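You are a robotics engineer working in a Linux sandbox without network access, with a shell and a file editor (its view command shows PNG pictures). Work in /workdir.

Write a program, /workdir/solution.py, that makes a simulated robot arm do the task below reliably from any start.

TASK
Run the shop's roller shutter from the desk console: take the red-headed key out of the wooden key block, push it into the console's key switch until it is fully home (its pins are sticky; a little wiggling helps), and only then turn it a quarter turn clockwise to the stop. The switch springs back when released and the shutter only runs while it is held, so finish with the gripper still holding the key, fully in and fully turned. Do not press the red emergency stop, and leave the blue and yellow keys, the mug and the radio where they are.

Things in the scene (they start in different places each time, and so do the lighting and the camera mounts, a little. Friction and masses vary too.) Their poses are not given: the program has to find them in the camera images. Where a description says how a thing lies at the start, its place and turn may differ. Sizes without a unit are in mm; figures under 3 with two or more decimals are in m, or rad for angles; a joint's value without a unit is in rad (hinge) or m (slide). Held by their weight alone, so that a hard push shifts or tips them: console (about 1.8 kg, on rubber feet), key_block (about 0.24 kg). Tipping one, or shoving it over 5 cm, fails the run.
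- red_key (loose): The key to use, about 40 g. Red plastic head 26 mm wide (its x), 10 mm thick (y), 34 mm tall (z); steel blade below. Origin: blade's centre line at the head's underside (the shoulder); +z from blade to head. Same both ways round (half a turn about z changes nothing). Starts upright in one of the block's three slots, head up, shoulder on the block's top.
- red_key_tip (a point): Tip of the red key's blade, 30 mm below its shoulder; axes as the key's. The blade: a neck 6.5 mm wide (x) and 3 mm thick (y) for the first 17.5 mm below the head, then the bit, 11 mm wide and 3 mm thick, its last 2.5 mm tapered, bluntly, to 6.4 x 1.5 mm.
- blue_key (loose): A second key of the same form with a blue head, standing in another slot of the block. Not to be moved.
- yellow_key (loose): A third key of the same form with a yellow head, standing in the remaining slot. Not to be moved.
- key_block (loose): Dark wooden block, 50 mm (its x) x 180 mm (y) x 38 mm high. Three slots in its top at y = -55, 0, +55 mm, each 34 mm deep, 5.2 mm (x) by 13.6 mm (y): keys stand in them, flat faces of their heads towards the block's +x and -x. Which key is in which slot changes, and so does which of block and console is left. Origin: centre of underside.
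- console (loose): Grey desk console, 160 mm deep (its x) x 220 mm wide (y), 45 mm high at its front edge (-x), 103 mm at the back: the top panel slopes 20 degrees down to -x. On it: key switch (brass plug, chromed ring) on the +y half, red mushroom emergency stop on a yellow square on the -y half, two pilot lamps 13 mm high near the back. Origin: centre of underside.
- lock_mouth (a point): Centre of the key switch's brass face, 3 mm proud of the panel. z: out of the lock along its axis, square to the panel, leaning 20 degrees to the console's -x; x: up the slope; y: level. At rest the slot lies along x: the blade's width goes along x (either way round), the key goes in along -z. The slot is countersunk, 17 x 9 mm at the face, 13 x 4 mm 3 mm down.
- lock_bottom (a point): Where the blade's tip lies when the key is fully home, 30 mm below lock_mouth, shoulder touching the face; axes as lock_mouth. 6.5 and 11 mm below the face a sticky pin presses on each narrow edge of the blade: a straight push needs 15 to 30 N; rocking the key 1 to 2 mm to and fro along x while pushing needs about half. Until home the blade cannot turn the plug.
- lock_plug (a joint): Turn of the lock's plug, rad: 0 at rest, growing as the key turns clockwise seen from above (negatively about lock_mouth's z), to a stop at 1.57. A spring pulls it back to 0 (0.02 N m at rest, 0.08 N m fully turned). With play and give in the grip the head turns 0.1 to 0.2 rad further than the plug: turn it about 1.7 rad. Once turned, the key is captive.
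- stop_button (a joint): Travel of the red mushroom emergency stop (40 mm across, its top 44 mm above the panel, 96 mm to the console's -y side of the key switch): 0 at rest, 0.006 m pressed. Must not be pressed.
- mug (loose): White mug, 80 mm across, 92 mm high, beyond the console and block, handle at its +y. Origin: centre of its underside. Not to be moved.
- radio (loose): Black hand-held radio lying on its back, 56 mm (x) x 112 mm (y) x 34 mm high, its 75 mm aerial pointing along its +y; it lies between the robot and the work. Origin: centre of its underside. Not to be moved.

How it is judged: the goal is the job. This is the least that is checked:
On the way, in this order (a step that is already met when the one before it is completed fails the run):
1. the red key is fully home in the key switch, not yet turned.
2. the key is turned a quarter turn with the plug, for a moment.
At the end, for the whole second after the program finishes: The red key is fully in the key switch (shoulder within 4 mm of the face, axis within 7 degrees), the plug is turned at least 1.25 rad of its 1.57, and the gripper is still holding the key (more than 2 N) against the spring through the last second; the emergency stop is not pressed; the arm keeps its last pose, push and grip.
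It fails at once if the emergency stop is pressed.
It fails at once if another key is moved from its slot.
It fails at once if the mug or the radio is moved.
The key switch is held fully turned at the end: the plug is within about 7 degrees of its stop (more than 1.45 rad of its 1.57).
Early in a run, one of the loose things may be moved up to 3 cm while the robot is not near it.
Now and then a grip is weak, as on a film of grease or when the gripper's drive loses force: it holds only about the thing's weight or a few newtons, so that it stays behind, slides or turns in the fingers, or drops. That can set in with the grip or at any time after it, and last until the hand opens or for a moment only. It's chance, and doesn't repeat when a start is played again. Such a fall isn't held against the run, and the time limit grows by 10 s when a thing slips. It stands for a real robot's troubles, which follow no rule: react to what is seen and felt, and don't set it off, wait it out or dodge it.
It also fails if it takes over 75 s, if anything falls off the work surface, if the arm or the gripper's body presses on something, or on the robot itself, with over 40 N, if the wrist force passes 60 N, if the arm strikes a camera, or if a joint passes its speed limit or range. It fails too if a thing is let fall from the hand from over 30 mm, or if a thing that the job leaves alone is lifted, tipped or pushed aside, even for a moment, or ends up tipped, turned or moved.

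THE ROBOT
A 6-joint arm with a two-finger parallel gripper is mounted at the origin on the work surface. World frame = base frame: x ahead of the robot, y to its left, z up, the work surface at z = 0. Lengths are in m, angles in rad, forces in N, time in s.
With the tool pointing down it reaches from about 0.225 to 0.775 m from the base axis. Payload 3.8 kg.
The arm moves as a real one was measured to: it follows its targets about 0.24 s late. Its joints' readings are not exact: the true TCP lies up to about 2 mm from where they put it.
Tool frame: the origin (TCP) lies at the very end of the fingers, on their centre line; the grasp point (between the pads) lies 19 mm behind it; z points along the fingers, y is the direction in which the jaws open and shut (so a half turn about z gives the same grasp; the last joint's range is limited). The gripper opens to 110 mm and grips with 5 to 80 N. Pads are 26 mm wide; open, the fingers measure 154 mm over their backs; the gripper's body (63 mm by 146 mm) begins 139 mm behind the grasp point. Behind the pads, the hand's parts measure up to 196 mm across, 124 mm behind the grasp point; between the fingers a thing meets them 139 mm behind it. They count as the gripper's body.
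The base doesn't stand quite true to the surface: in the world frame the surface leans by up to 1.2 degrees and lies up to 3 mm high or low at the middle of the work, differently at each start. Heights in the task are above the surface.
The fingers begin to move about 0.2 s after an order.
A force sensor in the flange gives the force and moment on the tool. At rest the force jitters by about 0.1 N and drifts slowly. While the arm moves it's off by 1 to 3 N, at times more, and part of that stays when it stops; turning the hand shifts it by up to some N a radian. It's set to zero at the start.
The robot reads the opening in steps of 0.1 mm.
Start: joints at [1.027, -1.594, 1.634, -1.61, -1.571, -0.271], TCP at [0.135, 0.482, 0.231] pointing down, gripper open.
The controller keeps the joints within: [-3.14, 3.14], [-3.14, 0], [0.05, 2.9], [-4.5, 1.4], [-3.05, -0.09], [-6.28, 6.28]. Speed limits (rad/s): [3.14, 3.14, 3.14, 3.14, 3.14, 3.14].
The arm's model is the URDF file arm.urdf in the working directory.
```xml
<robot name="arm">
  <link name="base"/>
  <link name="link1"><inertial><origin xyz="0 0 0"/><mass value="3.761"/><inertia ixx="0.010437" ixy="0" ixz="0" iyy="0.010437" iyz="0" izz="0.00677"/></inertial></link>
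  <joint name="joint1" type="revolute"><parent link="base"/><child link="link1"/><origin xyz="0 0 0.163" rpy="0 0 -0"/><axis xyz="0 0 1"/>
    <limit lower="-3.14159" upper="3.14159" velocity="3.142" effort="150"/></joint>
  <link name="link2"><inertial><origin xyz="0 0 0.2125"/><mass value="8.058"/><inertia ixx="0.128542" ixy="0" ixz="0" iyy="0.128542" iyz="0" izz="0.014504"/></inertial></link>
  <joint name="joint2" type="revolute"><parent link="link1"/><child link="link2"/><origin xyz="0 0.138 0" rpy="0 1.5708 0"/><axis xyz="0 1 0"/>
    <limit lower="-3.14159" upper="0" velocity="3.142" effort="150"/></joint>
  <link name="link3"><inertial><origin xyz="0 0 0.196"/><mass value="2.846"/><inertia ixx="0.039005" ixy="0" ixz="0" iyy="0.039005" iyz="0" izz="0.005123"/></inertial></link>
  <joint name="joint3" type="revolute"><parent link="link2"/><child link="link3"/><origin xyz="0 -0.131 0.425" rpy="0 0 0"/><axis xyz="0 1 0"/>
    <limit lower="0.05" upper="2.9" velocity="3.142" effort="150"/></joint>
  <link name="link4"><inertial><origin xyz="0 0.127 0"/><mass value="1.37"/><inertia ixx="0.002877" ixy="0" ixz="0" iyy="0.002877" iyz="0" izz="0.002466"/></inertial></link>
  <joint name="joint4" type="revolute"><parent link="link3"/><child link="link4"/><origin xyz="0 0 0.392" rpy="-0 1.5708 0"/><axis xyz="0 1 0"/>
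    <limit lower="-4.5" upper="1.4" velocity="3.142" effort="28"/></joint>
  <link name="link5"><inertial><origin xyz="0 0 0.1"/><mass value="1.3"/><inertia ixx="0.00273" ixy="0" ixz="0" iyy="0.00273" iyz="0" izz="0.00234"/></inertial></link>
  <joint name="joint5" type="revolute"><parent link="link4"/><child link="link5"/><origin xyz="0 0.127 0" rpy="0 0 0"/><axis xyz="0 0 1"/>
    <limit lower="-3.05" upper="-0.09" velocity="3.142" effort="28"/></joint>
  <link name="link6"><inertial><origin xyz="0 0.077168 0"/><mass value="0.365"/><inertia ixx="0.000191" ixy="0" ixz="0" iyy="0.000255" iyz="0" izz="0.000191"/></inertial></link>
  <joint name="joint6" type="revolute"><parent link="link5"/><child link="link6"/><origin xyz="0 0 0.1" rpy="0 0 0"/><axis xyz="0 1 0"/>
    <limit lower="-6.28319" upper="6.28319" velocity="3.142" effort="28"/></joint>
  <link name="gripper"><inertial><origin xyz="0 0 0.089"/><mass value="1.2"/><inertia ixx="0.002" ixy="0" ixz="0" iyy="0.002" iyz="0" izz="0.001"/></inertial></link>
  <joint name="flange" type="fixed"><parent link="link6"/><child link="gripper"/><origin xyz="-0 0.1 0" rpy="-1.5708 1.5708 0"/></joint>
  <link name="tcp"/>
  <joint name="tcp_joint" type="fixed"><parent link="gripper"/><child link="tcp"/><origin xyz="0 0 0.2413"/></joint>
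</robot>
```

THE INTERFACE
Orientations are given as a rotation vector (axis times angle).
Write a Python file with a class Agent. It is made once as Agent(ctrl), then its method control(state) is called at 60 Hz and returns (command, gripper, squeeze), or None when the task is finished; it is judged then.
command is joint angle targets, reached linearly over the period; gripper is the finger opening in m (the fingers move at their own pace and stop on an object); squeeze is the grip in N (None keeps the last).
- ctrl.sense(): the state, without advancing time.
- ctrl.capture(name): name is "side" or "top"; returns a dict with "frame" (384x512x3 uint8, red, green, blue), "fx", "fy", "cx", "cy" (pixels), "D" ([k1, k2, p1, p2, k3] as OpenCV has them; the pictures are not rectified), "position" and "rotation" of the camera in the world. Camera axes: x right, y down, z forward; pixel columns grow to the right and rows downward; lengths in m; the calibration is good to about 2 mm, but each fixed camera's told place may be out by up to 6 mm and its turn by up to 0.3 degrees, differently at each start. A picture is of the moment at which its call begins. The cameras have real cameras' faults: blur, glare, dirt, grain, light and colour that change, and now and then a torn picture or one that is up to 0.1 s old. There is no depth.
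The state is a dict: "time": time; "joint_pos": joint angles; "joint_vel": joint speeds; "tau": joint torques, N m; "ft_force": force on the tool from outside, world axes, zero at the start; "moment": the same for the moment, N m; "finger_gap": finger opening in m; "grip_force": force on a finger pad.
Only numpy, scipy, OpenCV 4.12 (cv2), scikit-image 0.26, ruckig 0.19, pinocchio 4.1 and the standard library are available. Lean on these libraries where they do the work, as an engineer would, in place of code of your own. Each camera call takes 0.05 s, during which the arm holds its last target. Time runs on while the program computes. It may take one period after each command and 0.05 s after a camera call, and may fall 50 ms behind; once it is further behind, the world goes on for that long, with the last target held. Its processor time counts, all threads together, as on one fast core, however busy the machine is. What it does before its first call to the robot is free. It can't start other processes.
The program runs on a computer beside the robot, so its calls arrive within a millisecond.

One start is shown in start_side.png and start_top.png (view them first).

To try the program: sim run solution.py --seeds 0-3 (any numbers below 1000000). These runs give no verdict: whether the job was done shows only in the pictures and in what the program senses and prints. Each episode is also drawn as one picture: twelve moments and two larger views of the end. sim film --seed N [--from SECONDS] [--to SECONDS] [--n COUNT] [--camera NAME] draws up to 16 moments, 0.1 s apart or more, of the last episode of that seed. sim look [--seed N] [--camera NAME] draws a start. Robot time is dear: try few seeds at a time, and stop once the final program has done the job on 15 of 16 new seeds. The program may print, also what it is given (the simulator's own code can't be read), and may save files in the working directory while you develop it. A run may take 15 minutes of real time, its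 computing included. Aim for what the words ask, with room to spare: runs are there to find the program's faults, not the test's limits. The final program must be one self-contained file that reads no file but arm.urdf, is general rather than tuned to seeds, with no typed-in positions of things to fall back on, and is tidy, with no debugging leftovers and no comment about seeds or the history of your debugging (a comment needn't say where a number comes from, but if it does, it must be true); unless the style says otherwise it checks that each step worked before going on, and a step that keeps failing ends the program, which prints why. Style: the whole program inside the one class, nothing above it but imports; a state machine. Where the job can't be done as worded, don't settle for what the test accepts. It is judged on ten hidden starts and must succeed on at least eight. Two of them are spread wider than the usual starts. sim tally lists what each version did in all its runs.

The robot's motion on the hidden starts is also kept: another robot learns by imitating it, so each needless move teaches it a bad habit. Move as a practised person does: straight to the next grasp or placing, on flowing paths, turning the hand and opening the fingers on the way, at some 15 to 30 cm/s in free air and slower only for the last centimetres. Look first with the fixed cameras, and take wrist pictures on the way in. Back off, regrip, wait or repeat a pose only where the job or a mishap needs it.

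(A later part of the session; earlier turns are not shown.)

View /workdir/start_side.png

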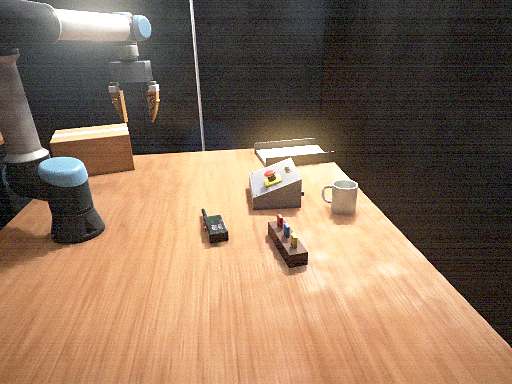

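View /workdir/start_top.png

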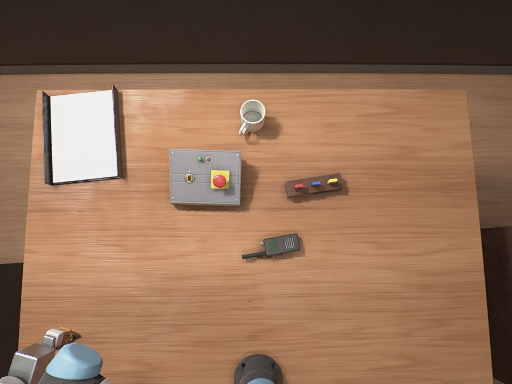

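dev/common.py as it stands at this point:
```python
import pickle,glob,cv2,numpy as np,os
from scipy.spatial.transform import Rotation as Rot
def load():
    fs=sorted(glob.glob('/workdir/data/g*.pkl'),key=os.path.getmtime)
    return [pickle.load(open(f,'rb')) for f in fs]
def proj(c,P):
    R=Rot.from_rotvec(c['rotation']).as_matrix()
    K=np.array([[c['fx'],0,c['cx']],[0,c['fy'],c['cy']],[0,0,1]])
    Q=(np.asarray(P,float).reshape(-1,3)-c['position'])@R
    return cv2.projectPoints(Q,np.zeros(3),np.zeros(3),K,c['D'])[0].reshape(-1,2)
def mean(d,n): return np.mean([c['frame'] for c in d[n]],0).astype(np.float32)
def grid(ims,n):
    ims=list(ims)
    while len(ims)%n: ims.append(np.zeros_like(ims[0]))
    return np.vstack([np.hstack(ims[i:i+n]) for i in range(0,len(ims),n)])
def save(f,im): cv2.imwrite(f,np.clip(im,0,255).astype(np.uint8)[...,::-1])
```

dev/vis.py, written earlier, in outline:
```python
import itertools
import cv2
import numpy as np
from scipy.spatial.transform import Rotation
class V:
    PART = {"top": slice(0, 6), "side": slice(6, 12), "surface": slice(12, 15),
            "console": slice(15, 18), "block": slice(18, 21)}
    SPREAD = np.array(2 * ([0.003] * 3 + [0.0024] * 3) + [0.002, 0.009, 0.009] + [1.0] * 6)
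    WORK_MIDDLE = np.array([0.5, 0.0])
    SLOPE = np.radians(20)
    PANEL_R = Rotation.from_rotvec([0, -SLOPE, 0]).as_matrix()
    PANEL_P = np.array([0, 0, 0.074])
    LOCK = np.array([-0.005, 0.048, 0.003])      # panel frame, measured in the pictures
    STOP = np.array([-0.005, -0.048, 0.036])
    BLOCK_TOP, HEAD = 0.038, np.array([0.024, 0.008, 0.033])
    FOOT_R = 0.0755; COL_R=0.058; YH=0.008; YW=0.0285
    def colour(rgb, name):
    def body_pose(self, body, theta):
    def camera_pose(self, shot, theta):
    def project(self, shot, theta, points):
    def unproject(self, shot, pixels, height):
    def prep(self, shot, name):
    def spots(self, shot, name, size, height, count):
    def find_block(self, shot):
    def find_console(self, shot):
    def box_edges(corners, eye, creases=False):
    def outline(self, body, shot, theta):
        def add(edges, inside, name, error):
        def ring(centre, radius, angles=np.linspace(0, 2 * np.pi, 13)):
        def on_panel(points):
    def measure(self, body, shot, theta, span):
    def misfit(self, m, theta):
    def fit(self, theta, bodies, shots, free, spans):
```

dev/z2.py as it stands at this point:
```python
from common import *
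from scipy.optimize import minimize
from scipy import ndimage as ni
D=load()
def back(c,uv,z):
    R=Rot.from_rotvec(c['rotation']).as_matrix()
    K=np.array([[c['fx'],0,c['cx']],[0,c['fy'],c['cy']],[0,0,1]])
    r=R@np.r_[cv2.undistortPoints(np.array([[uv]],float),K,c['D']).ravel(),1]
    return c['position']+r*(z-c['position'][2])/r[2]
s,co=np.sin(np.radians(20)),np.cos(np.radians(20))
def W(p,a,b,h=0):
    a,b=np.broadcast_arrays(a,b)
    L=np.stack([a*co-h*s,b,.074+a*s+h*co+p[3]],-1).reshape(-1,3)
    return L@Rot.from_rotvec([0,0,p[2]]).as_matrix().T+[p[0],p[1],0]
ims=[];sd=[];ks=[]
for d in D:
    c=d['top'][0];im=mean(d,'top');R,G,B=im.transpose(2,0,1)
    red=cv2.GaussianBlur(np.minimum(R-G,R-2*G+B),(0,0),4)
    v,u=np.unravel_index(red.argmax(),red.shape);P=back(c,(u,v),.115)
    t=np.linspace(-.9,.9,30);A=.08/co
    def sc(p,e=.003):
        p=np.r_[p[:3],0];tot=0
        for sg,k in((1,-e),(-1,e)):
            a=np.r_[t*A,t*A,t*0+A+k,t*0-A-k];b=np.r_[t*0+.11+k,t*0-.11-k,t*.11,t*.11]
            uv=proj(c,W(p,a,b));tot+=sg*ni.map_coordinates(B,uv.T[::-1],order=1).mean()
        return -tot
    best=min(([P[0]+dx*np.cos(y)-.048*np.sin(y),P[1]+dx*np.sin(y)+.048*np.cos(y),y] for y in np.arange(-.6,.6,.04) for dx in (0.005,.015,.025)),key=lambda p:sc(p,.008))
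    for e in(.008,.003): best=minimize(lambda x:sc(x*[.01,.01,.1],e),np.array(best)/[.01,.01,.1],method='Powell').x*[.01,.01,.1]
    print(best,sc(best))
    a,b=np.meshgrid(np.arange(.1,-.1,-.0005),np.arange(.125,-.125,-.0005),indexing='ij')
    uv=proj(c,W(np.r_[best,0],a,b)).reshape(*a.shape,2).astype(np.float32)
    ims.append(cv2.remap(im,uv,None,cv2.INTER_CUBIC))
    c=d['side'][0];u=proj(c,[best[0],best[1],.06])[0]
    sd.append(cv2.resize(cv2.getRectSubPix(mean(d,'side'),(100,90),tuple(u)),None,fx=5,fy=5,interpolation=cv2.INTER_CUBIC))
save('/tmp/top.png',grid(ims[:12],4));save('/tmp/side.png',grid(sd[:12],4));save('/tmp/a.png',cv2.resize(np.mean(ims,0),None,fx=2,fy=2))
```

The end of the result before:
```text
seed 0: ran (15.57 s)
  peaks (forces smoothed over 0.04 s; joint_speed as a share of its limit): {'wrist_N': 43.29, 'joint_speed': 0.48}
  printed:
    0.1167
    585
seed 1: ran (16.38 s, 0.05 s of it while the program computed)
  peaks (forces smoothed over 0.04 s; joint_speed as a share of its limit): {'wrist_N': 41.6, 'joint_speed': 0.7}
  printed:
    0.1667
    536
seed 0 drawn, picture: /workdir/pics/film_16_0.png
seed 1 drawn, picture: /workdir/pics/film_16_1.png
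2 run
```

```bash
cd /workdir; cat > dev/p.py <<'E'
import pickle,sys,numpy as np
from scipy.spatial.transform import Rotation as Rot
np.set_printoptions(precision=1,suppress=True,linewidth=220,floatmode='fixed')
d=pickle.load(open(sys.argv[1],'rb'));L,m=d['L']
f=lambda v,k=1,p=1:' '.join('%6.*f'%(p,x*k) for x in v)
for i,l in enumerate(d['log']):
    t=l['tag']
    if i%(6 if t in('push','close') else 12):continue
    near=t in('pre','push','home','ease','turn','hold') or l['time']>9
    A,o=(L,m) if near else (np.eye(3),0)
    print('%5.2f %-6s'%(l['time'],t),f((l['p']-o)@A,1e3),'|e',f((l['cp']-l['p'])@A,1e3,2),'|r',f(Rot.from_matrix(l['cR']@l['R'].T).as_rotvec()@A,1e3),'|F',f(l['ft_force']@A),'|M',f(l['moment']@A,1,2),'| %.1f %.1f'%(l['finger_gap']*1e3,l['grip_force']))
E
python dev/p.py data/exp585.pkl
```

```bash
cd /workdir; python dev/p.py data/exp536.pkl | tail -n +22
```

View /workdir/pics/film_16_1.png

```text
 0.00         134.7  481.5  231.1 |e   0.00   0.00   0.00 |r    0.0    0.0    0.0 |F    0.0    0.0    0.0 |M  -0.00  -0.00   0.00 | 110.6 0.0
 0.30 over    134.8  481.5  231.1 |e   1.09  -1.75  -0.17 |r    0.0    0.0    0.9 |F   -0.2    0.0   -0.0 |M   0.01   0.03   0.01 | 110.6 0.0
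 0.55 over    136.9  478.1  230.8 |e   9.22 -14.57  -1.39 |r    0.3   -0.0    7.4 |F   -0.3    0.1   -0.7 |M  -0.00  -0.02   0.00 | 38.6 0.0
 0.75 over    144.9  465.6  229.6 |e  20.32 -32.39  -3.15 |r    0.5   -0.1   16.3 |F   -1.8    0.2    0.9 |M   0.11   0.08   0.00 | 32.1 0.0
 1.00 over    167.4  431.2  226.5 |e  36.94 -59.72  -6.03 |r    0.8   -0.1   30.2 |F   -1.2    1.9   -0.8 |M   0.24   0.20   0.01 | 32.0 0.0
 1.20 over    199.8  382.4  222.1 |e  46.64 -77.42  -8.04 |r    1.3   -0.1   39.2 |F    0.2    2.3   -0.7 |M   0.10   0.08   0.01 | 32.0 0.0
 1.45 over    250.6  305.2  214.6 |e  57.85 -98.20 -10.02 |r    1.5    0.1   49.2 |F   -1.7   -0.7   -0.1 |M   0.10   0.11  -0.02 | 32.0 0.0
 1.70 over    314.0  208.2  204.8 |e  60.92 -106.14 -10.27 |r    2.0    0.3   53.8 |F    0.0   -1.3   -0.5 |M  -0.31  -0.22  -0.01 | 32.0 0.0
 1.90 over    365.8  128.1  197.0 |e  60.47 -107.22 -10.36 |r    1.9    0.3   53.2 |F   -1.2    0.1    0.0 |M  -0.03   0.05  -0.00 | 32.0 0.0
 2.15 over    427.1   28.8  188.0 |e  55.35 -96.71  -9.86 |r    1.6   -0.1   48.5 |F   -4.4    2.3   -0.8 |M   0.13   0.21   0.00 | 32.0 0.0
 2.35 over    472.9  -45.5  181.5 |e  44.72 -77.97  -8.71 |r    1.4   -0.1   39.1 |F   -2.6   -0.1   -0.5 |M  -0.14   0.04   0.00 | 32.0 0.0
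 2.60 over    515.7 -116.8  174.4 |e  30.98 -52.55  -6.06 |r    0.9   -0.1   26.7 |F   -3.8   -1.2   -0.1 |M  -0.10   0.06  -0.01 | 32.0 0.0
 2.85 over    544.6 -164.7  169.2 |e  15.11 -25.15  -2.84 |r    0.4   -0.2   13.2 |F   -3.0   -1.6    0.5 |M  -0.19   0.01   0.00 | 32.0 0.0
 3.05 over    556.0 -183.7  167.0 |e   5.80  -9.53  -1.02 |r    0.1   -0.2    5.2 |F   -3.4   -0.7    0.6 |M  -0.10   0.07  -0.00 | 32.0 0.0
 3.30 down    560.9 -191.8  166.1 |e   0.89  -1.42  -3.43 |r    0.0   -0.0    0.9 |F   -3.9    0.1    0.1 |M  -0.05   0.13  -0.00 | 32.0 0.0
 3.50 down    561.7 -193.0  162.2 |e   0.07  -0.03 -18.96 |r    0.2    0.3    0.2 |F   -3.7    0.7    0.4 |M  -0.01   0.14  -0.01 | 32.0 0.0
 3.70 down    562.1 -193.2  145.8 |e  -0.35   0.51 -36.63 |r    0.3    0.5    0.0 |F   -3.9   -0.2    1.1 |M  -0.02   0.14   0.01 | 32.0 0.0
 3.90 down    562.2 -193.0  115.8 |e  -0.58   0.76 -42.03 |r    0.1    0.2    0.0 |F   -3.6   -0.5   -0.8 |M  -0.02   0.14  -0.01 | 32.0 0.0
 4.10 down    562.1 -192.6   82.5 |e  -0.51   0.62 -31.13 |r   -0.1   -0.2   -0.0 |F   -3.6   -0.6   -0.1 |M  -0.03   0.12   0.00 | 32.0 0.0
 4.30 down    561.7 -192.2   58.5 |e  -0.16   0.23 -12.44 |r   -0.3   -0.5    0.0 |F   -3.6   -0.1   -0.1 |M  -0.03   0.13   0.02 | 32.0 0.0
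 4.50 settle  561.6 -192.0   48.8 |e   0.00   0.03  -2.78 |r   -0.2   -0.3    0.0 |F   -3.6    0.2    0.0 |M  -0.02   0.13   0.00 | 32.0 0.0
 4.70 settle  561.6 -192.0   46.6 |e   0.01   0.00  -0.54 |r   -0.1   -0.1    0.0 |F   -4.2    0.3    0.4 |M  -0.02   0.13  -0.02 | 32.0 0.0
 4.90 settle  561.6 -192.0   46.1 |e   0.01   0.00  -0.10 |r   -0.0   -0.0    0.0 |F   -3.8    0.3    0.1 |M  -0.02   0.14  -0.00 | 32.0 0.0
 5.00 close   561.6 -191.9   46.1 |e   0.00  -0.01  -0.04 |r   -0.0   -0.0   -0.0 |F   -4.1    0.3    0.4 |M  -0.02   0.14  -0.01 | 32.0 0.0
 5.10 close   561.6 -191.9   46.1 |e  -0.00  -0.00  -0.02 |r   -0.0   -0.0   -0.0 |F   -4.0    0.1    0.1 |M  -0.02   0.13  -0.00 | 32.0 0.0
 5.20 close   561.6 -191.9   46.0 |e  -0.00  -0.00  -0.01 |r   -0.0    0.0   -0.0 |F   -4.3    0.2   -0.1 |M  -0.02   0.15   0.01 | 17.8 0.0
 5.30 close   561.6 -191.9   46.0 |e   0.01  -0.01   0.01 |r   -0.0   -0.0    0.0 |F   -3.9    0.4   -0.1 |M  -0.02   0.15  -0.01 | 7.7 60.0
 5.40 close   561.6 -191.9   46.0 |e   0.01  -0.01   0.01 |r   -0.0   -0.0   -0.0 |F   -4.1    0.4   -0.0 |M  -0.01   0.15   0.00 | 7.7 60.0
 5.50 close   561.6 -191.9   46.0 |e   0.01  -0.01   0.01 |r   -0.0   -0.0    0.0 |F   -4.2    0.1   -0.2 |M  -0.03   0.14  -0.01 | 7.7 60.0
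 5.60 close   561.6 -191.9   46.0 |e   0.01  -0.01   0.01 |r   -0.0   -0.0   -0.0 |F   -4.2   -0.3   -0.0 |M  -0.01   0.15  -0.01 | 7.7 60.0
 5.70 close   561.6 -191.9   46.0 |e   0.01  -0.01   0.01 |r   -0.0   -0.0   -0.0 |F   -4.3    0.4    0.2 |M   0.00   0.15  -0.00 | 7.7 60.0
 5.80 close   561.6 -191.9   46.0 |e   0.01  -0.01   0.01 |r   -0.0   -0.0   -0.0 |F   -4.1    0.3    0.0 |M  -0.02   0.15   0.01 | 7.7 60.0
 5.90 close   561.6 -191.9   46.0 |e   0.01  -0.01   0.01 |r   -0.0   -0.0   -0.0 |F   -4.1    0.2    0.3 |M  -0.02   0.16  -0.01 | 7.7 60.0
 6.00 close   561.6 -191.9   46.0 |e   0.00  -0.01   0.01 |r   -0.0   -0.0    0.0 |F   -3.7    0.2    0.4 |M  -0.02   0.15  -0.01 | 7.7 60.0
 6.10 close   561.6 -191.9   46.0 |e   0.01  -0.01   0.01 |r   -0.0   -0.0   -0.0 |F   -4.0    0.4    0.4 |M  -0.00   0.14  -0.03 | 7.7 60.0
 6.30 lift    561.5 -191.9   46.1 |e   0.04  -0.07   3.87 |r   -0.1   -0.1   -0.0 |F   -4.2    0.0   -0.3 |M  -0.03   0.14   0.00 | 7.7 60.0
 6.50 lift    561.4 -191.9   50.4 |e   0.20  -0.31  22.21 |r   -0.3   -0.5    0.0 |F   -4.6    0.1   -1.3 |M  -0.03   0.14  -0.01 | 7.7 60.0
 6.70 lift    561.6 -192.2   69.5 |e   0.09  -0.46  42.88 |r   -0.4   -0.7    0.0 |F   -2.4    0.1   -0.6 |M  -0.02   0.14   0.00 | 7.7 60.0
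 6.90 lift    562.2 -192.9  104.3 |e  -0.36  -0.25  49.43 |r   -0.2   -0.4   -0.0 |F   -4.7   -0.2    1.3 |M  -0.03   0.13  -0.01 | 7.7 60.0
 7.10 lift    562.5 -193.5  143.2 |e  -0.65   0.05  36.67 |r    0.1    0.2   -0.0 |F   -3.5    0.7    0.7 |M  -0.03   0.14   0.00 | 7.7 60.0
 7.30 lift    562.4 -193.7  171.3 |e  -0.48   0.16  14.68 |r    0.3    0.5   -0.0 |F   -3.9   -0.1   -0.2 |M  -0.04   0.14  -0.01 | 7.7 60.0
 7.50 carry   562.1 -193.5  182.7 |e  -0.21   1.86   3.36 |r   -1.2   -0.9    5.9 |F   -3.7    0.1   -0.1 |M  -0.04   0.13   0.00 | 7.7 60.0
 7.75 carry   561.8 -189.8  185.6 |e  -0.33  16.38   0.73 |r  -12.9  -11.2   53.8 |F   -4.5    0.2   -0.5 |M  -0.01   0.14  -0.01 | 7.7 60.0
 7.95 carry   561.7 -176.0  186.1 |e  -0.81  35.80   0.67 |r  -28.1  -24.4  117.6 |F   -4.9   -0.5   -0.0 |M  -0.12   0.18  -0.01 | 7.7 60.0
 8.20 carry   561.3 -138.2  186.8 |e  -1.67  60.43   0.81 |r  -47.6  -41.2  199.1 |F   -6.7   -2.0   -0.6 |M  -0.30   0.28  -0.01 | 7.7 60.0
 8.40 carry   561.0  -89.2  187.5 |e  -2.55  71.34   0.96 |r  -56.3  -49.0  235.3 |F   -7.2   -2.4    0.1 |M   0.07   0.47  -0.01 | 7.7 60.0
 8.65 carry   560.0  -19.2  188.3 |e  -3.04  76.23   1.11 |r  -59.9  -52.5  251.2 |F   -9.2   -6.5   -4.1 |M   0.10   0.70  -0.04 | 7.7 60.0
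 8.90 carry   558.6   55.5  189.2 |e  -2.75  62.65   1.04 |r  -49.4  -43.6  206.4 |F  -10.9   -4.8   -3.6 |M   0.38   0.99  -0.01 | 7.7 60.0
 9.10 carry    19.3  -61.2  112.6 |e -14.19  43.97   5.47 |r   27.3  -39.9  152.9 |F  -10.7   -9.8    0.1 |M  -0.18   1.16   0.00 | 7.7 60.0
 9.35 carry     6.8  -21.4  117.3 |e  -6.37  20.09   2.51 |r   12.4  -18.5   70.0 |F   -9.4  -10.8   -1.1 |M  -0.32   1.24   0.04 | 7.7 60.0
 9.55 pre       1.9   -6.2  119.2 |e  -1.90   6.16   0.79 |r    3.8   -5.9   21.6 |F   -9.9  -11.3   -1.0 |M  -0.35   1.27   0.08 | 7.7 60.0
 9.75 pre       0.4   -1.3  119.5 |e  -0.38   1.29  -6.07 |r    0.8   -1.3    4.6 |F   -9.8  -12.5   -0.6 |M  -0.43   1.27   0.07 | 7.7 60.0
 9.95 pre       0.2   -0.2  113.4 |e  -0.19   0.19 -21.99 |r   -0.0   -0.1    0.9 |F  -10.1  -11.6   -0.1 |M  -0.43   1.27   0.06 | 7.7 60.0
10.15 pre       0.3    0.1   95.0 |e  -0.25  -0.10 -31.12 |r   -0.1    0.2    0.2 |F  -10.2  -10.8   -0.9 |M  -0.44   1.26   0.06 | 7.7 60.0
10.35 pre       0.2    0.1   70.3 |e  -0.17  -0.12 -23.62 |r    0.1   -0.3    0.0 |F   -9.7  -12.8   -1.5 |M  -0.43   1.27   0.07 | 7.7 60.0
10.55 settle   -0.0    0.0   52.3 |e   0.01  -0.01  -8.25 |r    0.2   -0.5   -0.0 |F   -9.2  -11.7   -0.9 |M  -0.42   1.26   0.08 | 7.7 60.0
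10.75 settle   -0.1   -0.0   45.7 |e   0.10   0.03  -1.72 |r    0.2   -0.4   -0.0 |F  -10.0  -12.0   -0.3 |M  -0.43   1.26   0.08 | 7.7 60.0
10.95 settle   -0.1   -0.0   44.3 |e   0.07   0.02  -0.30 |r    0.1   -0.2   -0.0 |F   -9.7  -11.7   -0.5 |M  -0.42   1.28   0.08 | 7.7 60.0
11.05 push     -0.1   -0.0   44.1 |e   0.07   0.02  -0.37 |r    0.1   -0.2   -0.0 |F   -9.7  -11.6   -0.6 |M  -0.43   1.26   0.07 | 7.7 60.0
11.15 push     -0.1   -0.0   44.0 |e   0.06   0.01  -1.04 |r    0.0   -0.2   -0.0 |F  -10.0  -11.8   -0.8 |M  -0.43   1.27   0.05 | 7.7 60.0
11.25 push     -0.0   -0.0   43.6 |e   0.05   0.00  -1.51 |r    0.0   -0.1   -0.0 |F   -9.9  -11.9   -0.6 |M  -0.44   1.26   0.07 | 7.7 60.0
11.35 push     -0.1   -0.0   43.1 |e   0.05   0.01  -1.73 |r    0.0   -0.1   -0.0 |F  -10.2  -11.9   -0.6 |M  -0.42   1.27   0.07 | 7.7 60.0
11.45 push     -0.1   -0.0   42.4 |e   0.06   0.01  -1.84 |r    0.0   -0.1   -0.0 |F  -10.2  -11.9   -0.8 |M  -0.44   1.27   0.07 | 7.7 60.0
11.55 push     -0.1   -0.0   41.6 |e   0.06   0.01  -1.89 |r    0.0   -0.1   -0.0 |F   -9.7  -11.4   -0.6 |M  -0.43   1.28   0.06 | 7.7 60.0
11.65 push     -0.1   -0.0   40.8 |e   0.06   0.01  -1.92 |r    0.0   -0.1   -0.0 |F   -9.7  -11.5   -0.2 |M  -0.43   1.26   0.07 | 7.7 60.0
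11.75 push     -0.1   -0.0   40.1 |e   0.06   0.01  -1.93 |r    0.0   -0.1   -0.0 |F   -9.3  -12.2   -0.6 |M  -0.42   1.25   0.06 | 7.7 60.0
11.85 push     -0.1   -0.0   39.3 |e   0.06   0.01  -1.93 |r    0.0   -0.1   -0.0 |F   -9.7  -12.1   -0.4 |M  -0.43   1.26   0.07 | 7.7 60.0
11.95 push     -0.1   -0.0   38.5 |e   0.06   0.01  -1.93 |r    0.0   -0.1   -0.0 |F   -9.2  -11.8   -1.2 |M  -0.42   1.26   0.05 | 7.7 60.0
12.05 push     -0.1   -0.0   37.7 |e   0.06   0.01  -1.94 |r    0.0   -0.1   -0.0 |F  -10.0  -11.8   -0.9 |M  -0.43   1.26   0.06 | 7.7 60.0
12.15 push     -0.1   -0.0   36.9 |e   0.05   0.01  -1.93 |r    0.0   -0.2   -0.0 |F   -9.4  -11.7   -0.8 |M  -0.43   1.26   0.05 | 7.7 60.0
12.25 push     -0.1   -0.0   36.1 |e   0.06   0.01  -1.94 |r    0.0   -0.1   -0.0 |F   -9.8  -11.4    0.6 |M  -0.45   1.31   0.07 | 7.7 60.0
12.35 push      0.2    0.1   35.5 |e  -0.15  -0.08  -2.20 |r   -0.2    0.4   -0.0 |F  -10.8  -12.0    6.5 |M  -0.59   1.70   0.08 | 7.7 60.0
12.45 push      0.4    0.2   35.1 |e  -0.42  -0.22  -2.56 |r   -0.6    1.2   -0.0 |F  -12.6  -13.0   13.3 |M  -0.84   2.23   0.07 | 7.7 60.0
12.55 push      0.7    0.4   34.7 |e  -0.73  -0.37  -2.97 |r   -1.0    2.1   -0.0 |F  -13.3  -13.1   19.7 |M  -1.00   2.62   0.07 | 7.7 60.0
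12.65 push      1.1    0.6   34.4 |e  -1.15  -0.59  -3.43 |r   -1.6    3.3    0.0 |F  -13.3  -12.9   25.4 |M  -0.92   2.65   0.07 | 7.7 60.0
12.75 home      1.4    0.7   34.0 |e  -1.44  -0.69  -3.71 |r   -1.9    4.1    0.0 |F  -14.8  -14.1   31.8 |M  -1.20   3.05   0.07 | 7.7 60.0
12.95 home      2.0    0.8   33.3 |e  -1.95  -0.82  -3.04 |r   -2.3    5.5    0.1 |F  -16.1  -15.4   40.2 |M  -1.68   3.53   0.08 | 7.7 60.0
13.15 home      2.1    0.9   33.1 |e  -2.09  -0.86  -2.83 |r   -2.4    6.0    0.1 |F  -16.0  -15.6   41.8 |M  -1.77   3.67   0.06 | 7.7 60.0
13.35 ease      2.1    0.9   33.1 |e  -2.12  -0.87  -2.79 |r   -2.4    6.1    0.1 |F  -16.2  -15.7   42.5 |M  -1.80   3.71   0.06 | 7.7 60.0
13.55 ease      2.1    0.9   33.1 |e  -2.11  -0.87  -2.22 |r   -2.4    6.0    0.1 |F  -16.2  -15.5   41.6 |M  -1.76   3.64   0.07 | 7.7 60.0
13.75 ease      2.0    0.9   33.3 |e  -1.98  -0.88  -2.04 |r   -2.4    5.7    0.1 |F  -14.9  -14.5   36.3 |M  -1.37   3.07   0.08 | 7.7 60.0
13.95 home      1.9    0.8   33.5 |e  -1.89  -0.84  -2.22 |r   -2.3    5.4    0.1 |F  -14.1  -13.8   33.6 |M  -1.17   2.78   0.08 | 7.7 60.0
14.15 home      1.9    0.8   33.5 |e  -1.88  -0.82  -2.28 |r   -2.3    5.3    0.1 |F  -13.9  -13.5   33.0 |M  -1.12   2.73   0.07 | 7.7 60.0
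```

```text
 4.75 settle  642.0  180.9   44.5 |e  -0.00  -0.00  -0.54 |r    0.0   -0.1    0.0 |F    2.7    3.7    0.2 |M   0.02  -0.04   0.04 | 32.0 0.0
 4.95 settle  642.0  180.9   44.0 |e   0.00  -0.00  -0.10 |r   -0.0   -0.0    0.0 |F    2.6    3.1    0.3 |M   0.01  -0.06   0.04 | 32.0 0.0
 5.05 close   642.0  180.9   44.0 |e   0.00  -0.00  -0.04 |r   -0.0   -0.0    0.0 |F    2.5    3.3    0.4 |M   0.00  -0.05   0.06 | 32.0 0.0
 5.15 close   642.0  180.9   43.9 |e  -0.00  -0.00  -0.02 |r   -0.0   -0.0    0.0 |F    2.6    3.3    0.6 |M   0.01  -0.06   0.05 | 32.0 0.0
 5.25 close   642.0  180.9   43.9 |e   0.00  -0.00  -0.01 |r   -0.0   -0.0    0.0 |F    2.3    3.2    0.1 |M   0.00  -0.05   0.05 | 17.8 0.0
 5.35 close   642.0  180.9   43.9 |e   0.02  -0.00   0.03 |r    0.0   -0.1    0.0 |F    2.6    3.3   -0.3 |M   0.01  -0.05   0.04 | 7.7 60.0
 5.45 close   642.0  180.9   43.9 |e   0.03   0.00   0.04 |r    0.0   -0.1    0.0 |F    2.4    3.2   -0.2 |M   0.01  -0.03   0.03 | 7.7 60.0
 5.55 close   642.0  180.9   43.9 |e   0.03   0.00   0.04 |r    0.0   -0.1    0.0 |F    2.4    3.3    0.0 |M   0.01  -0.05   0.03 | 7.7 60.0
 5.65 close   642.0  180.9   43.9 |e   0.03   0.00   0.04 |r    0.0   -0.1    0.0 |F    2.4    3.4   -0.2 |M  -0.00  -0.05   0.05 | 7.7 60.0
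 5.75 close   642.0  180.9   43.9 |e   0.03   0.00   0.04 |r    0.0   -0.1    0.0 |F    2.7    3.5   -0.1 |M   0.02  -0.04   0.05 | 7.7 60.0
 5.85 close   642.0  180.9   43.9 |e   0.03   0.00   0.04 |r    0.0   -0.1    0.0 |F    2.6    3.5    0.0 |M   0.02  -0.05   0.03 | 7.7 60.0
 5.95 close   642.0  180.9   43.9 |e   0.03   0.00   0.04 |r    0.0   -0.1    0.0 |F    2.5    3.5   -0.3 |M   0.02  -0.06   0.05 | 7.7 60.0
 6.05 close   642.0  180.9   43.9 |e   0.03   0.00   0.04 |r    0.0   -0.1    0.0 |F    2.6    3.7   -0.1 |M   0.02  -0.05   0.04 | 7.7 60.0
 6.15 close   642.0  180.9   43.9 |e   0.03   0.00   0.04 |r    0.0   -0.1    0.0 |F    2.5    3.4    0.0 |M   0.02  -0.04   0.04 | 7.7 60.0
 6.35 lift    642.0  180.9   44.0 |e   0.12   0.00   3.89 |r    0.0   -0.2    0.0 |F    2.5    3.0   -0.6 |M   0.01  -0.06   0.05 | 7.7 60.0
 6.55 lift    641.9  180.9   48.2 |e   0.56   0.02  22.24 |r    0.0   -0.6    0.0 |F    2.7    4.1   -0.9 |M   0.02  -0.05   0.04 | 7.7 60.0
 6.75 lift    642.5  180.9   67.4 |e   0.76   0.02  42.91 |r    0.1   -0.9    0.0 |F    3.1    3.3   -1.1 |M   0.01  -0.05   0.06 | 7.7 60.0
 6.95 lift    643.6  181.0  102.2 |e   0.36  -0.01  49.41 |r    0.0   -0.5    0.0 |F    0.8    3.8   -0.7 |M   0.02  -0.06   0.05 | 7.7 60.0
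 7.15 lift    644.6  181.0  141.1 |e  -0.17  -0.05  36.62 |r   -0.0    0.2    0.0 |F    2.3    5.1   -0.1 |M   0.01  -0.07   0.05 | 7.7 60.0
 7.35 lift    644.9  181.0  169.3 |e  -0.32  -0.04  14.63 |r   -0.1    0.6   -0.0 |F    1.5    2.5    0.2 |M   0.03  -0.05   0.05 | 7.7 60.0
 7.55 carry   644.7  181.0  180.6 |e  -0.95  -2.00   3.33 |r   -0.8   -1.3    7.7 |F    2.4    3.0   -0.4 |M   0.02  -0.06   0.05 | 7.7 60.0
 7.80 carry   642.8  176.8  183.4 |e  -7.34 -18.04   0.72 |r   -7.4  -15.3   69.7 |F    2.1    3.3    0.6 |M   0.03  -0.04   0.05 | 7.7 60.0
 8.00 carry   636.8  161.5  184.0 |e -16.26 -39.37   0.51 |r  -16.5  -33.1  152.1 |F    2.4    5.4    0.3 |M   0.16  -0.06   0.06 | 7.7 60.0
 8.25 carry   620.5  119.6  184.9 |e -27.92 -66.39   0.30 |r  -29.2  -56.0  258.3 |F    2.3    7.7   -0.4 |M   0.47  -0.07   0.07 | 7.7 60.0
 8.45 carry   599.3   64.8  185.9 |e -33.71 -77.78  -0.07 |r  -37.3  -67.1  305.2 |F    4.2    7.5   -0.3 |M   0.17   0.20   0.10 | 7.7 60.0
 8.70 carry   567.9  -13.1  186.6 |e -35.98 -82.58  -0.01 |r  -41.8  -74.2  325.7 |F    2.0    9.1   -0.9 |M   0.13   0.42   0.14 | 7.7 60.0
 8.95 carry   533.9  -95.7  186.7 |e -29.44 -67.53   0.54 |r  -35.5  -64.9  268.7 |F   -1.9    9.1   -0.1 |M  -0.36   0.77   0.10 | 7.7 60.0
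 9.15 carry    44.5   59.8  103.3 |e -32.14 -42.70  12.12 |r   28.9  -40.0  200.1 |F    2.0   11.3    1.3 |M   0.03   0.82   0.15 | 7.7 60.0
 9.40 carry    15.6   20.9  114.0 |e -14.60 -19.54   5.69 |r   13.5  -18.9   92.2 |F   -0.1   12.7   -0.2 |M   0.01   0.91   0.19 | 7.7 60.0
 9.60 pre       4.4    5.9  118.2 |e  -4.43  -5.95   1.78 |r    4.2   -6.1   28.9 |F    0.1   12.9    1.2 |M  -0.02   0.95   0.21 | 7.7 60.0
 9.80 pre       0.9    1.2  119.3 |e  -0.93  -1.20  -5.86 |r    1.0   -1.3    6.4 |F   -0.2   12.5    1.8 |M   0.04   0.91   0.20 | 7.7 60.0
10.00 pre       0.2    0.2  113.3 |e  -0.20  -0.16 -21.88 |r    0.3   -0.3    1.3 |F    0.4   12.9    1.0 |M   0.05   0.90   0.22 | 7.7 60.0
10.20 pre       0.1   -0.3   95.0 |e  -0.14   0.27 -31.12 |r    0.3    0.0    0.2 |F    0.7   12.9    2.2 |M   0.04   0.89   0.21 | 7.7 60.0
10.40 pre       0.1   -0.3   70.4 |e  -0.07   0.31 -23.66 |r   -0.2   -0.2    0.1 |F    0.4   12.7    0.2 |M   0.04   0.89   0.21 | 7.7 60.0
10.60 settle   -0.1   -0.1   52.3 |e   0.07   0.06  -8.28 |r   -0.5   -0.3    0.1 |F    0.9   12.3   -0.1 |M   0.06   0.89   0.21 | 7.7 60.0
10.80 settle   -0.1    0.0   45.8 |e   0.07  -0.04  -1.75 |r   -0.3   -0.2    0.1 |F   -0.2   13.0    0.9 |M   0.05   0.90   0.21 | 7.7 60.0
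11.00 settle   -0.0    0.0   44.3 |e   0.04  -0.03  -0.31 |r   -0.2   -0.1    0.0 |F    0.1   12.4    0.9 |M   0.05   0.91   0.20 | 7.7 60.0
11.10 push     -0.0    0.0   44.1 |e   0.04  -0.03  -0.38 |r   -0.1   -0.1    0.0 |F    0.3   12.7    1.1 |M   0.04   0.89   0.22 | 7.7 60.0
11.20 push     -0.0    0.0   44.0 |e   0.04  -0.02  -1.06 |r   -0.1   -0.1    0.0 |F    0.4   12.7    0.9 |M   0.06   0.90   0.21 | 7.7 60.0
11.30 push     -0.0    0.0   43.7 |e   0.03  -0.01  -1.52 |r   -0.0   -0.1    0.0 |F   -0.0   12.9    0.7 |M   0.05   0.88   0.21 | 7.7 60.0
11.40 push     -0.0    0.0   43.1 |e   0.03  -0.02  -1.74 |r   -0.1   -0.1    0.0 |F    0.4   12.6    0.8 |M   0.04   0.89   0.20 | 7.7 60.0
11.50 push     -0.0    0.0   42.4 |e   0.04  -0.02  -1.85 |r   -0.1   -0.1    0.0 |F    0.1   12.6    0.8 |M   0.05   0.89   0.20 | 7.7 60.0
11.60 push     -0.0    0.0   41.6 |e   0.04  -0.02  -1.91 |r   -0.1   -0.1    0.0 |F    0.1   13.0    1.0 |M   0.07   0.90   0.21 | 7.7 60.0
11.70 push     -0.0    0.0   40.9 |e   0.04  -0.03  -1.93 |r   -0.1   -0.1    0.0 |F   -0.3   12.4    0.8 |M   0.04   0.90   0.22 | 7.7 60.0
11.80 push     -0.0    0.0   40.1 |e   0.04  -0.02  -1.94 |r   -0.1   -0.1    0.0 |F   -0.1   12.6    0.8 |M   0.04   0.90   0.20 | 7.7 60.0
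11.90 push     -0.0    0.0   39.3 |e   0.04  -0.02  -1.94 |r   -0.1   -0.1    0.0 |F    0.1   12.9    1.2 |M   0.06   0.89   0.19 | 7.7 60.0
12.00 push     -0.0    0.0   38.5 |e   0.04  -0.02  -1.94 |r   -0.1   -0.1    0.0 |F    0.2   11.9    0.5 |M   0.04   0.87   0.19 | 7.7 60.0
12.10 push     -0.0    0.0   37.7 |e   0.04  -0.02  -1.94 |r   -0.1   -0.1    0.0 |F    0.2   12.7    0.4 |M   0.05   0.89   0.19 | 7.7 60.0
12.20 push     -0.0    0.0   36.9 |e   0.04  -0.02  -1.94 |r   -0.1   -0.1    0.0 |F    0.1   12.9    0.7 |M   0.05   0.89   0.21 | 7.7 60.0
12.30 push     -0.0    0.0   36.1 |e   0.04  -0.02  -1.94 |r   -0.1   -0.1    0.0 |F    0.4   13.0    1.3 |M   0.04   0.88   0.22 | 7.7 60.0
12.40 push     -0.0    0.0   35.3 |e   0.04  -0.02  -1.94 |r   -0.1   -0.1    0.0 |F    0.1   12.3    1.3 |M   0.05   0.89   0.21 | 7.7 60.0
12.50 push     -0.0    0.0   34.5 |e   0.04  -0.02  -1.94 |r   -0.1   -0.1    0.0 |F    0.1   13.0    1.4 |M   0.05   0.88   0.21 | 7.7 60.0
12.60 push     -0.0    0.0   33.7 |e   0.04  -0.03  -1.94 |r   -0.1   -0.1    0.0 |F    0.2   12.9    1.6 |M   0.04   0.88   0.22 | 7.7 60.0
12.70 push     -0.0    0.0   32.9 |e   0.04  -0.02  -1.94 |r   -0.1   -0.1    0.0 |F    0.2   13.0    1.9 |M   0.05   0.88   0.21 | 7.7 60.0
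12.80 push     -0.0    0.0   32.1 |e   0.04  -0.02  -1.94 |r   -0.1   -0.1    0.0 |F    0.2   12.9    1.3 |M   0.05   0.90   0.21 | 7.7 60.0
12.90 push     -0.0    0.0   31.3 |e   0.04  -0.02  -1.94 |r   -0.1   -0.1    0.0 |F    0.7   13.0    1.0 |M   0.05   0.89   0.21 | 7.7 60.0
13.00 push     -0.0    0.0   30.5 |e   0.04  -0.03  -1.94 |r   -0.1   -0.1    0.0 |F    0.1   12.2    1.3 |M   0.05   0.90   0.20 | 7.7 60.0
13.10 push     -0.0    0.0   29.7 |e   0.04  -0.02  -1.95 |r   -0.1   -0.1    0.0 |F    0.1   12.7    1.1 |M   0.04   0.89   0.21 | 7.7 60.0
13.20 push      0.0   -0.0   29.0 |e  -0.02   0.04  -2.03 |r    0.1    0.0   -0.0 |F   -0.7   13.2    6.4 |M   0.33   1.06   0.20 | 7.7 60.0
13.30 push      0.2   -0.3   28.6 |e  -0.23   0.34  -2.42 |r    1.1    0.4   -0.2 |F   -1.1   14.9   13.7 |M   0.69   1.35   0.23 | 7.7 60.0
13.40 push      0.5   -0.7   28.2 |e  -0.47   0.68  -2.86 |r    2.2    0.9   -0.5 |F   -1.6   14.4   20.7 |M   0.77   1.49   0.21 | 7.7 60.0
13.50 push      0.8   -1.1   27.9 |e  -0.75   1.08  -3.33 |r    3.4    1.5   -0.8 |F   -2.3   15.5   28.0 |M   1.02   1.68   0.22 | 7.7 60.0
13.60 home      1.0   -1.3   27.5 |e  -1.01   1.33  -3.49 |r    4.3    2.0   -1.0 |F   -2.9   17.1   35.3 |M   1.66   1.95   0.21 | 7.7 60.0
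13.80 home      1.6   -2.3   27.0 |e  -1.64   2.28  -3.04 |r    7.0    3.5   -1.7 |F   -0.7   13.2   38.7 |M   0.11   1.11   0.21 | 7.7 60.0
14.00 home      1.8   -2.4   26.9 |e  -1.77   2.39  -2.90 |r    7.4    3.7   -1.7 |F   -1.2   14.3   42.0 |M   0.44   1.29   0.19 | 7.7 60.0
14.20 ease      1.8   -2.4   26.9 |e  -1.78   2.42  -2.86 |r    7.5    3.8   -1.8 |F   -1.3   14.5   42.3 |M   0.47   1.35   0.20 | 7.7 60.0
14.40 ease      1.8   -2.4   26.9 |e  -1.77   2.43  -2.24 |r    7.5    3.7   -1.8 |F   -1.2   14.1   41.3 |M   0.32   1.25   0.21 | 7.7 60.0
14.60 home      1.7   -2.4   27.1 |e  -1.66   2.36  -2.14 |r    7.2    3.6   -1.7 |F    0.0   11.9   34.3 |M  -0.46   0.83   0.20 | 7.7 60.0
14.80 home      1.6   -2.3   27.3 |e  -1.60   2.28  -2.29 |r    6.8    3.5   -1.6 |F    0.6   11.1   31.0 |M  -0.83   0.55   0.21 | 7.7 60.0
15.00 home      1.6   -2.3   27.3 |e  -1.59   2.26  -2.33 |r    6.7    3.4   -1.6 |F    0.9   10.6   30.3 |M  -0.89   0.50   0.22 | 7.7 60.0
```

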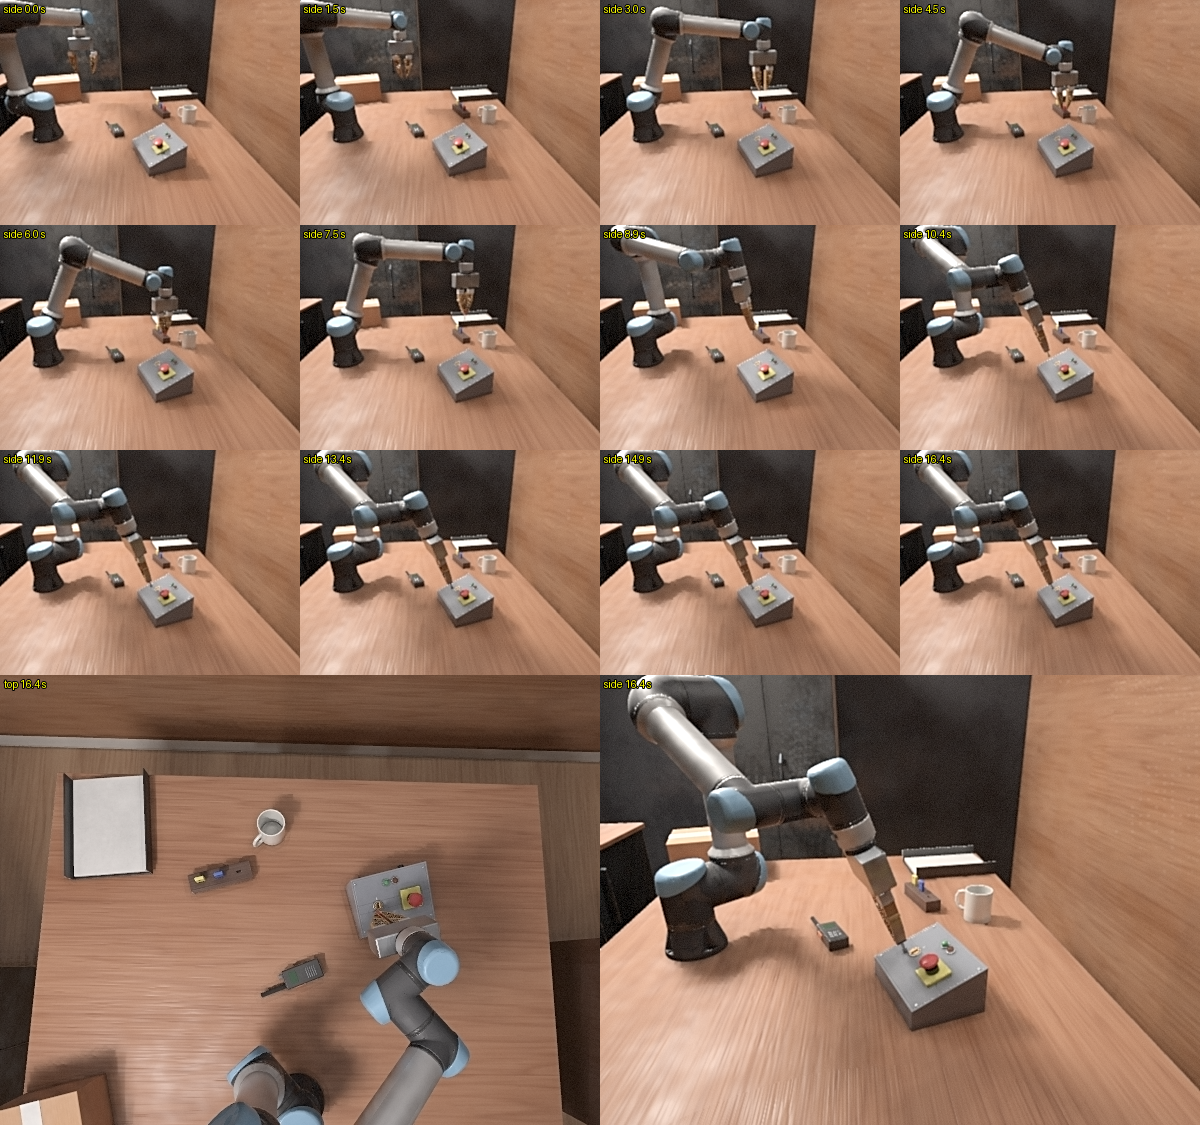

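```bash
cd /workdir; cat > dev/z3.py <<'E'
from common import *
from vis import V
import sys
v=V();ims=[]
for f in sys.argv[1:]:
    d=pickle.load(open(f,'rb'));v.theta=d['theta'];v.slots=['red']*3
    for t,q,n,c in d['shots']:
        s=v.prep(c,'top' if n%40 else 'side');im=c['frame'].copy()
        for b in('console','block'):
            R,p=v.body_pose(b,v.theta)
            for pc in v.outline(b,s,v.theta):
                a,e=(v.project(s,v.theta,np.array(pc[:2])@R.T+p)*16).astype(int).tolist();cv2.line(im,a,e,(0,255,0),1,cv2.LINE_AA,4)
        im=im[90:330,130:420].copy();cv2.putText(im,'%.1f'%t,(5,20),0,.6,(255,255,0));ims.append(im)
save('/tmp/a.png',grid(ims,7))
E
python dev/z3.py data/exp585.pkl data/exp536.pkl
```

View /tmp/a.png

View /workdir/pics/film_16_0.png

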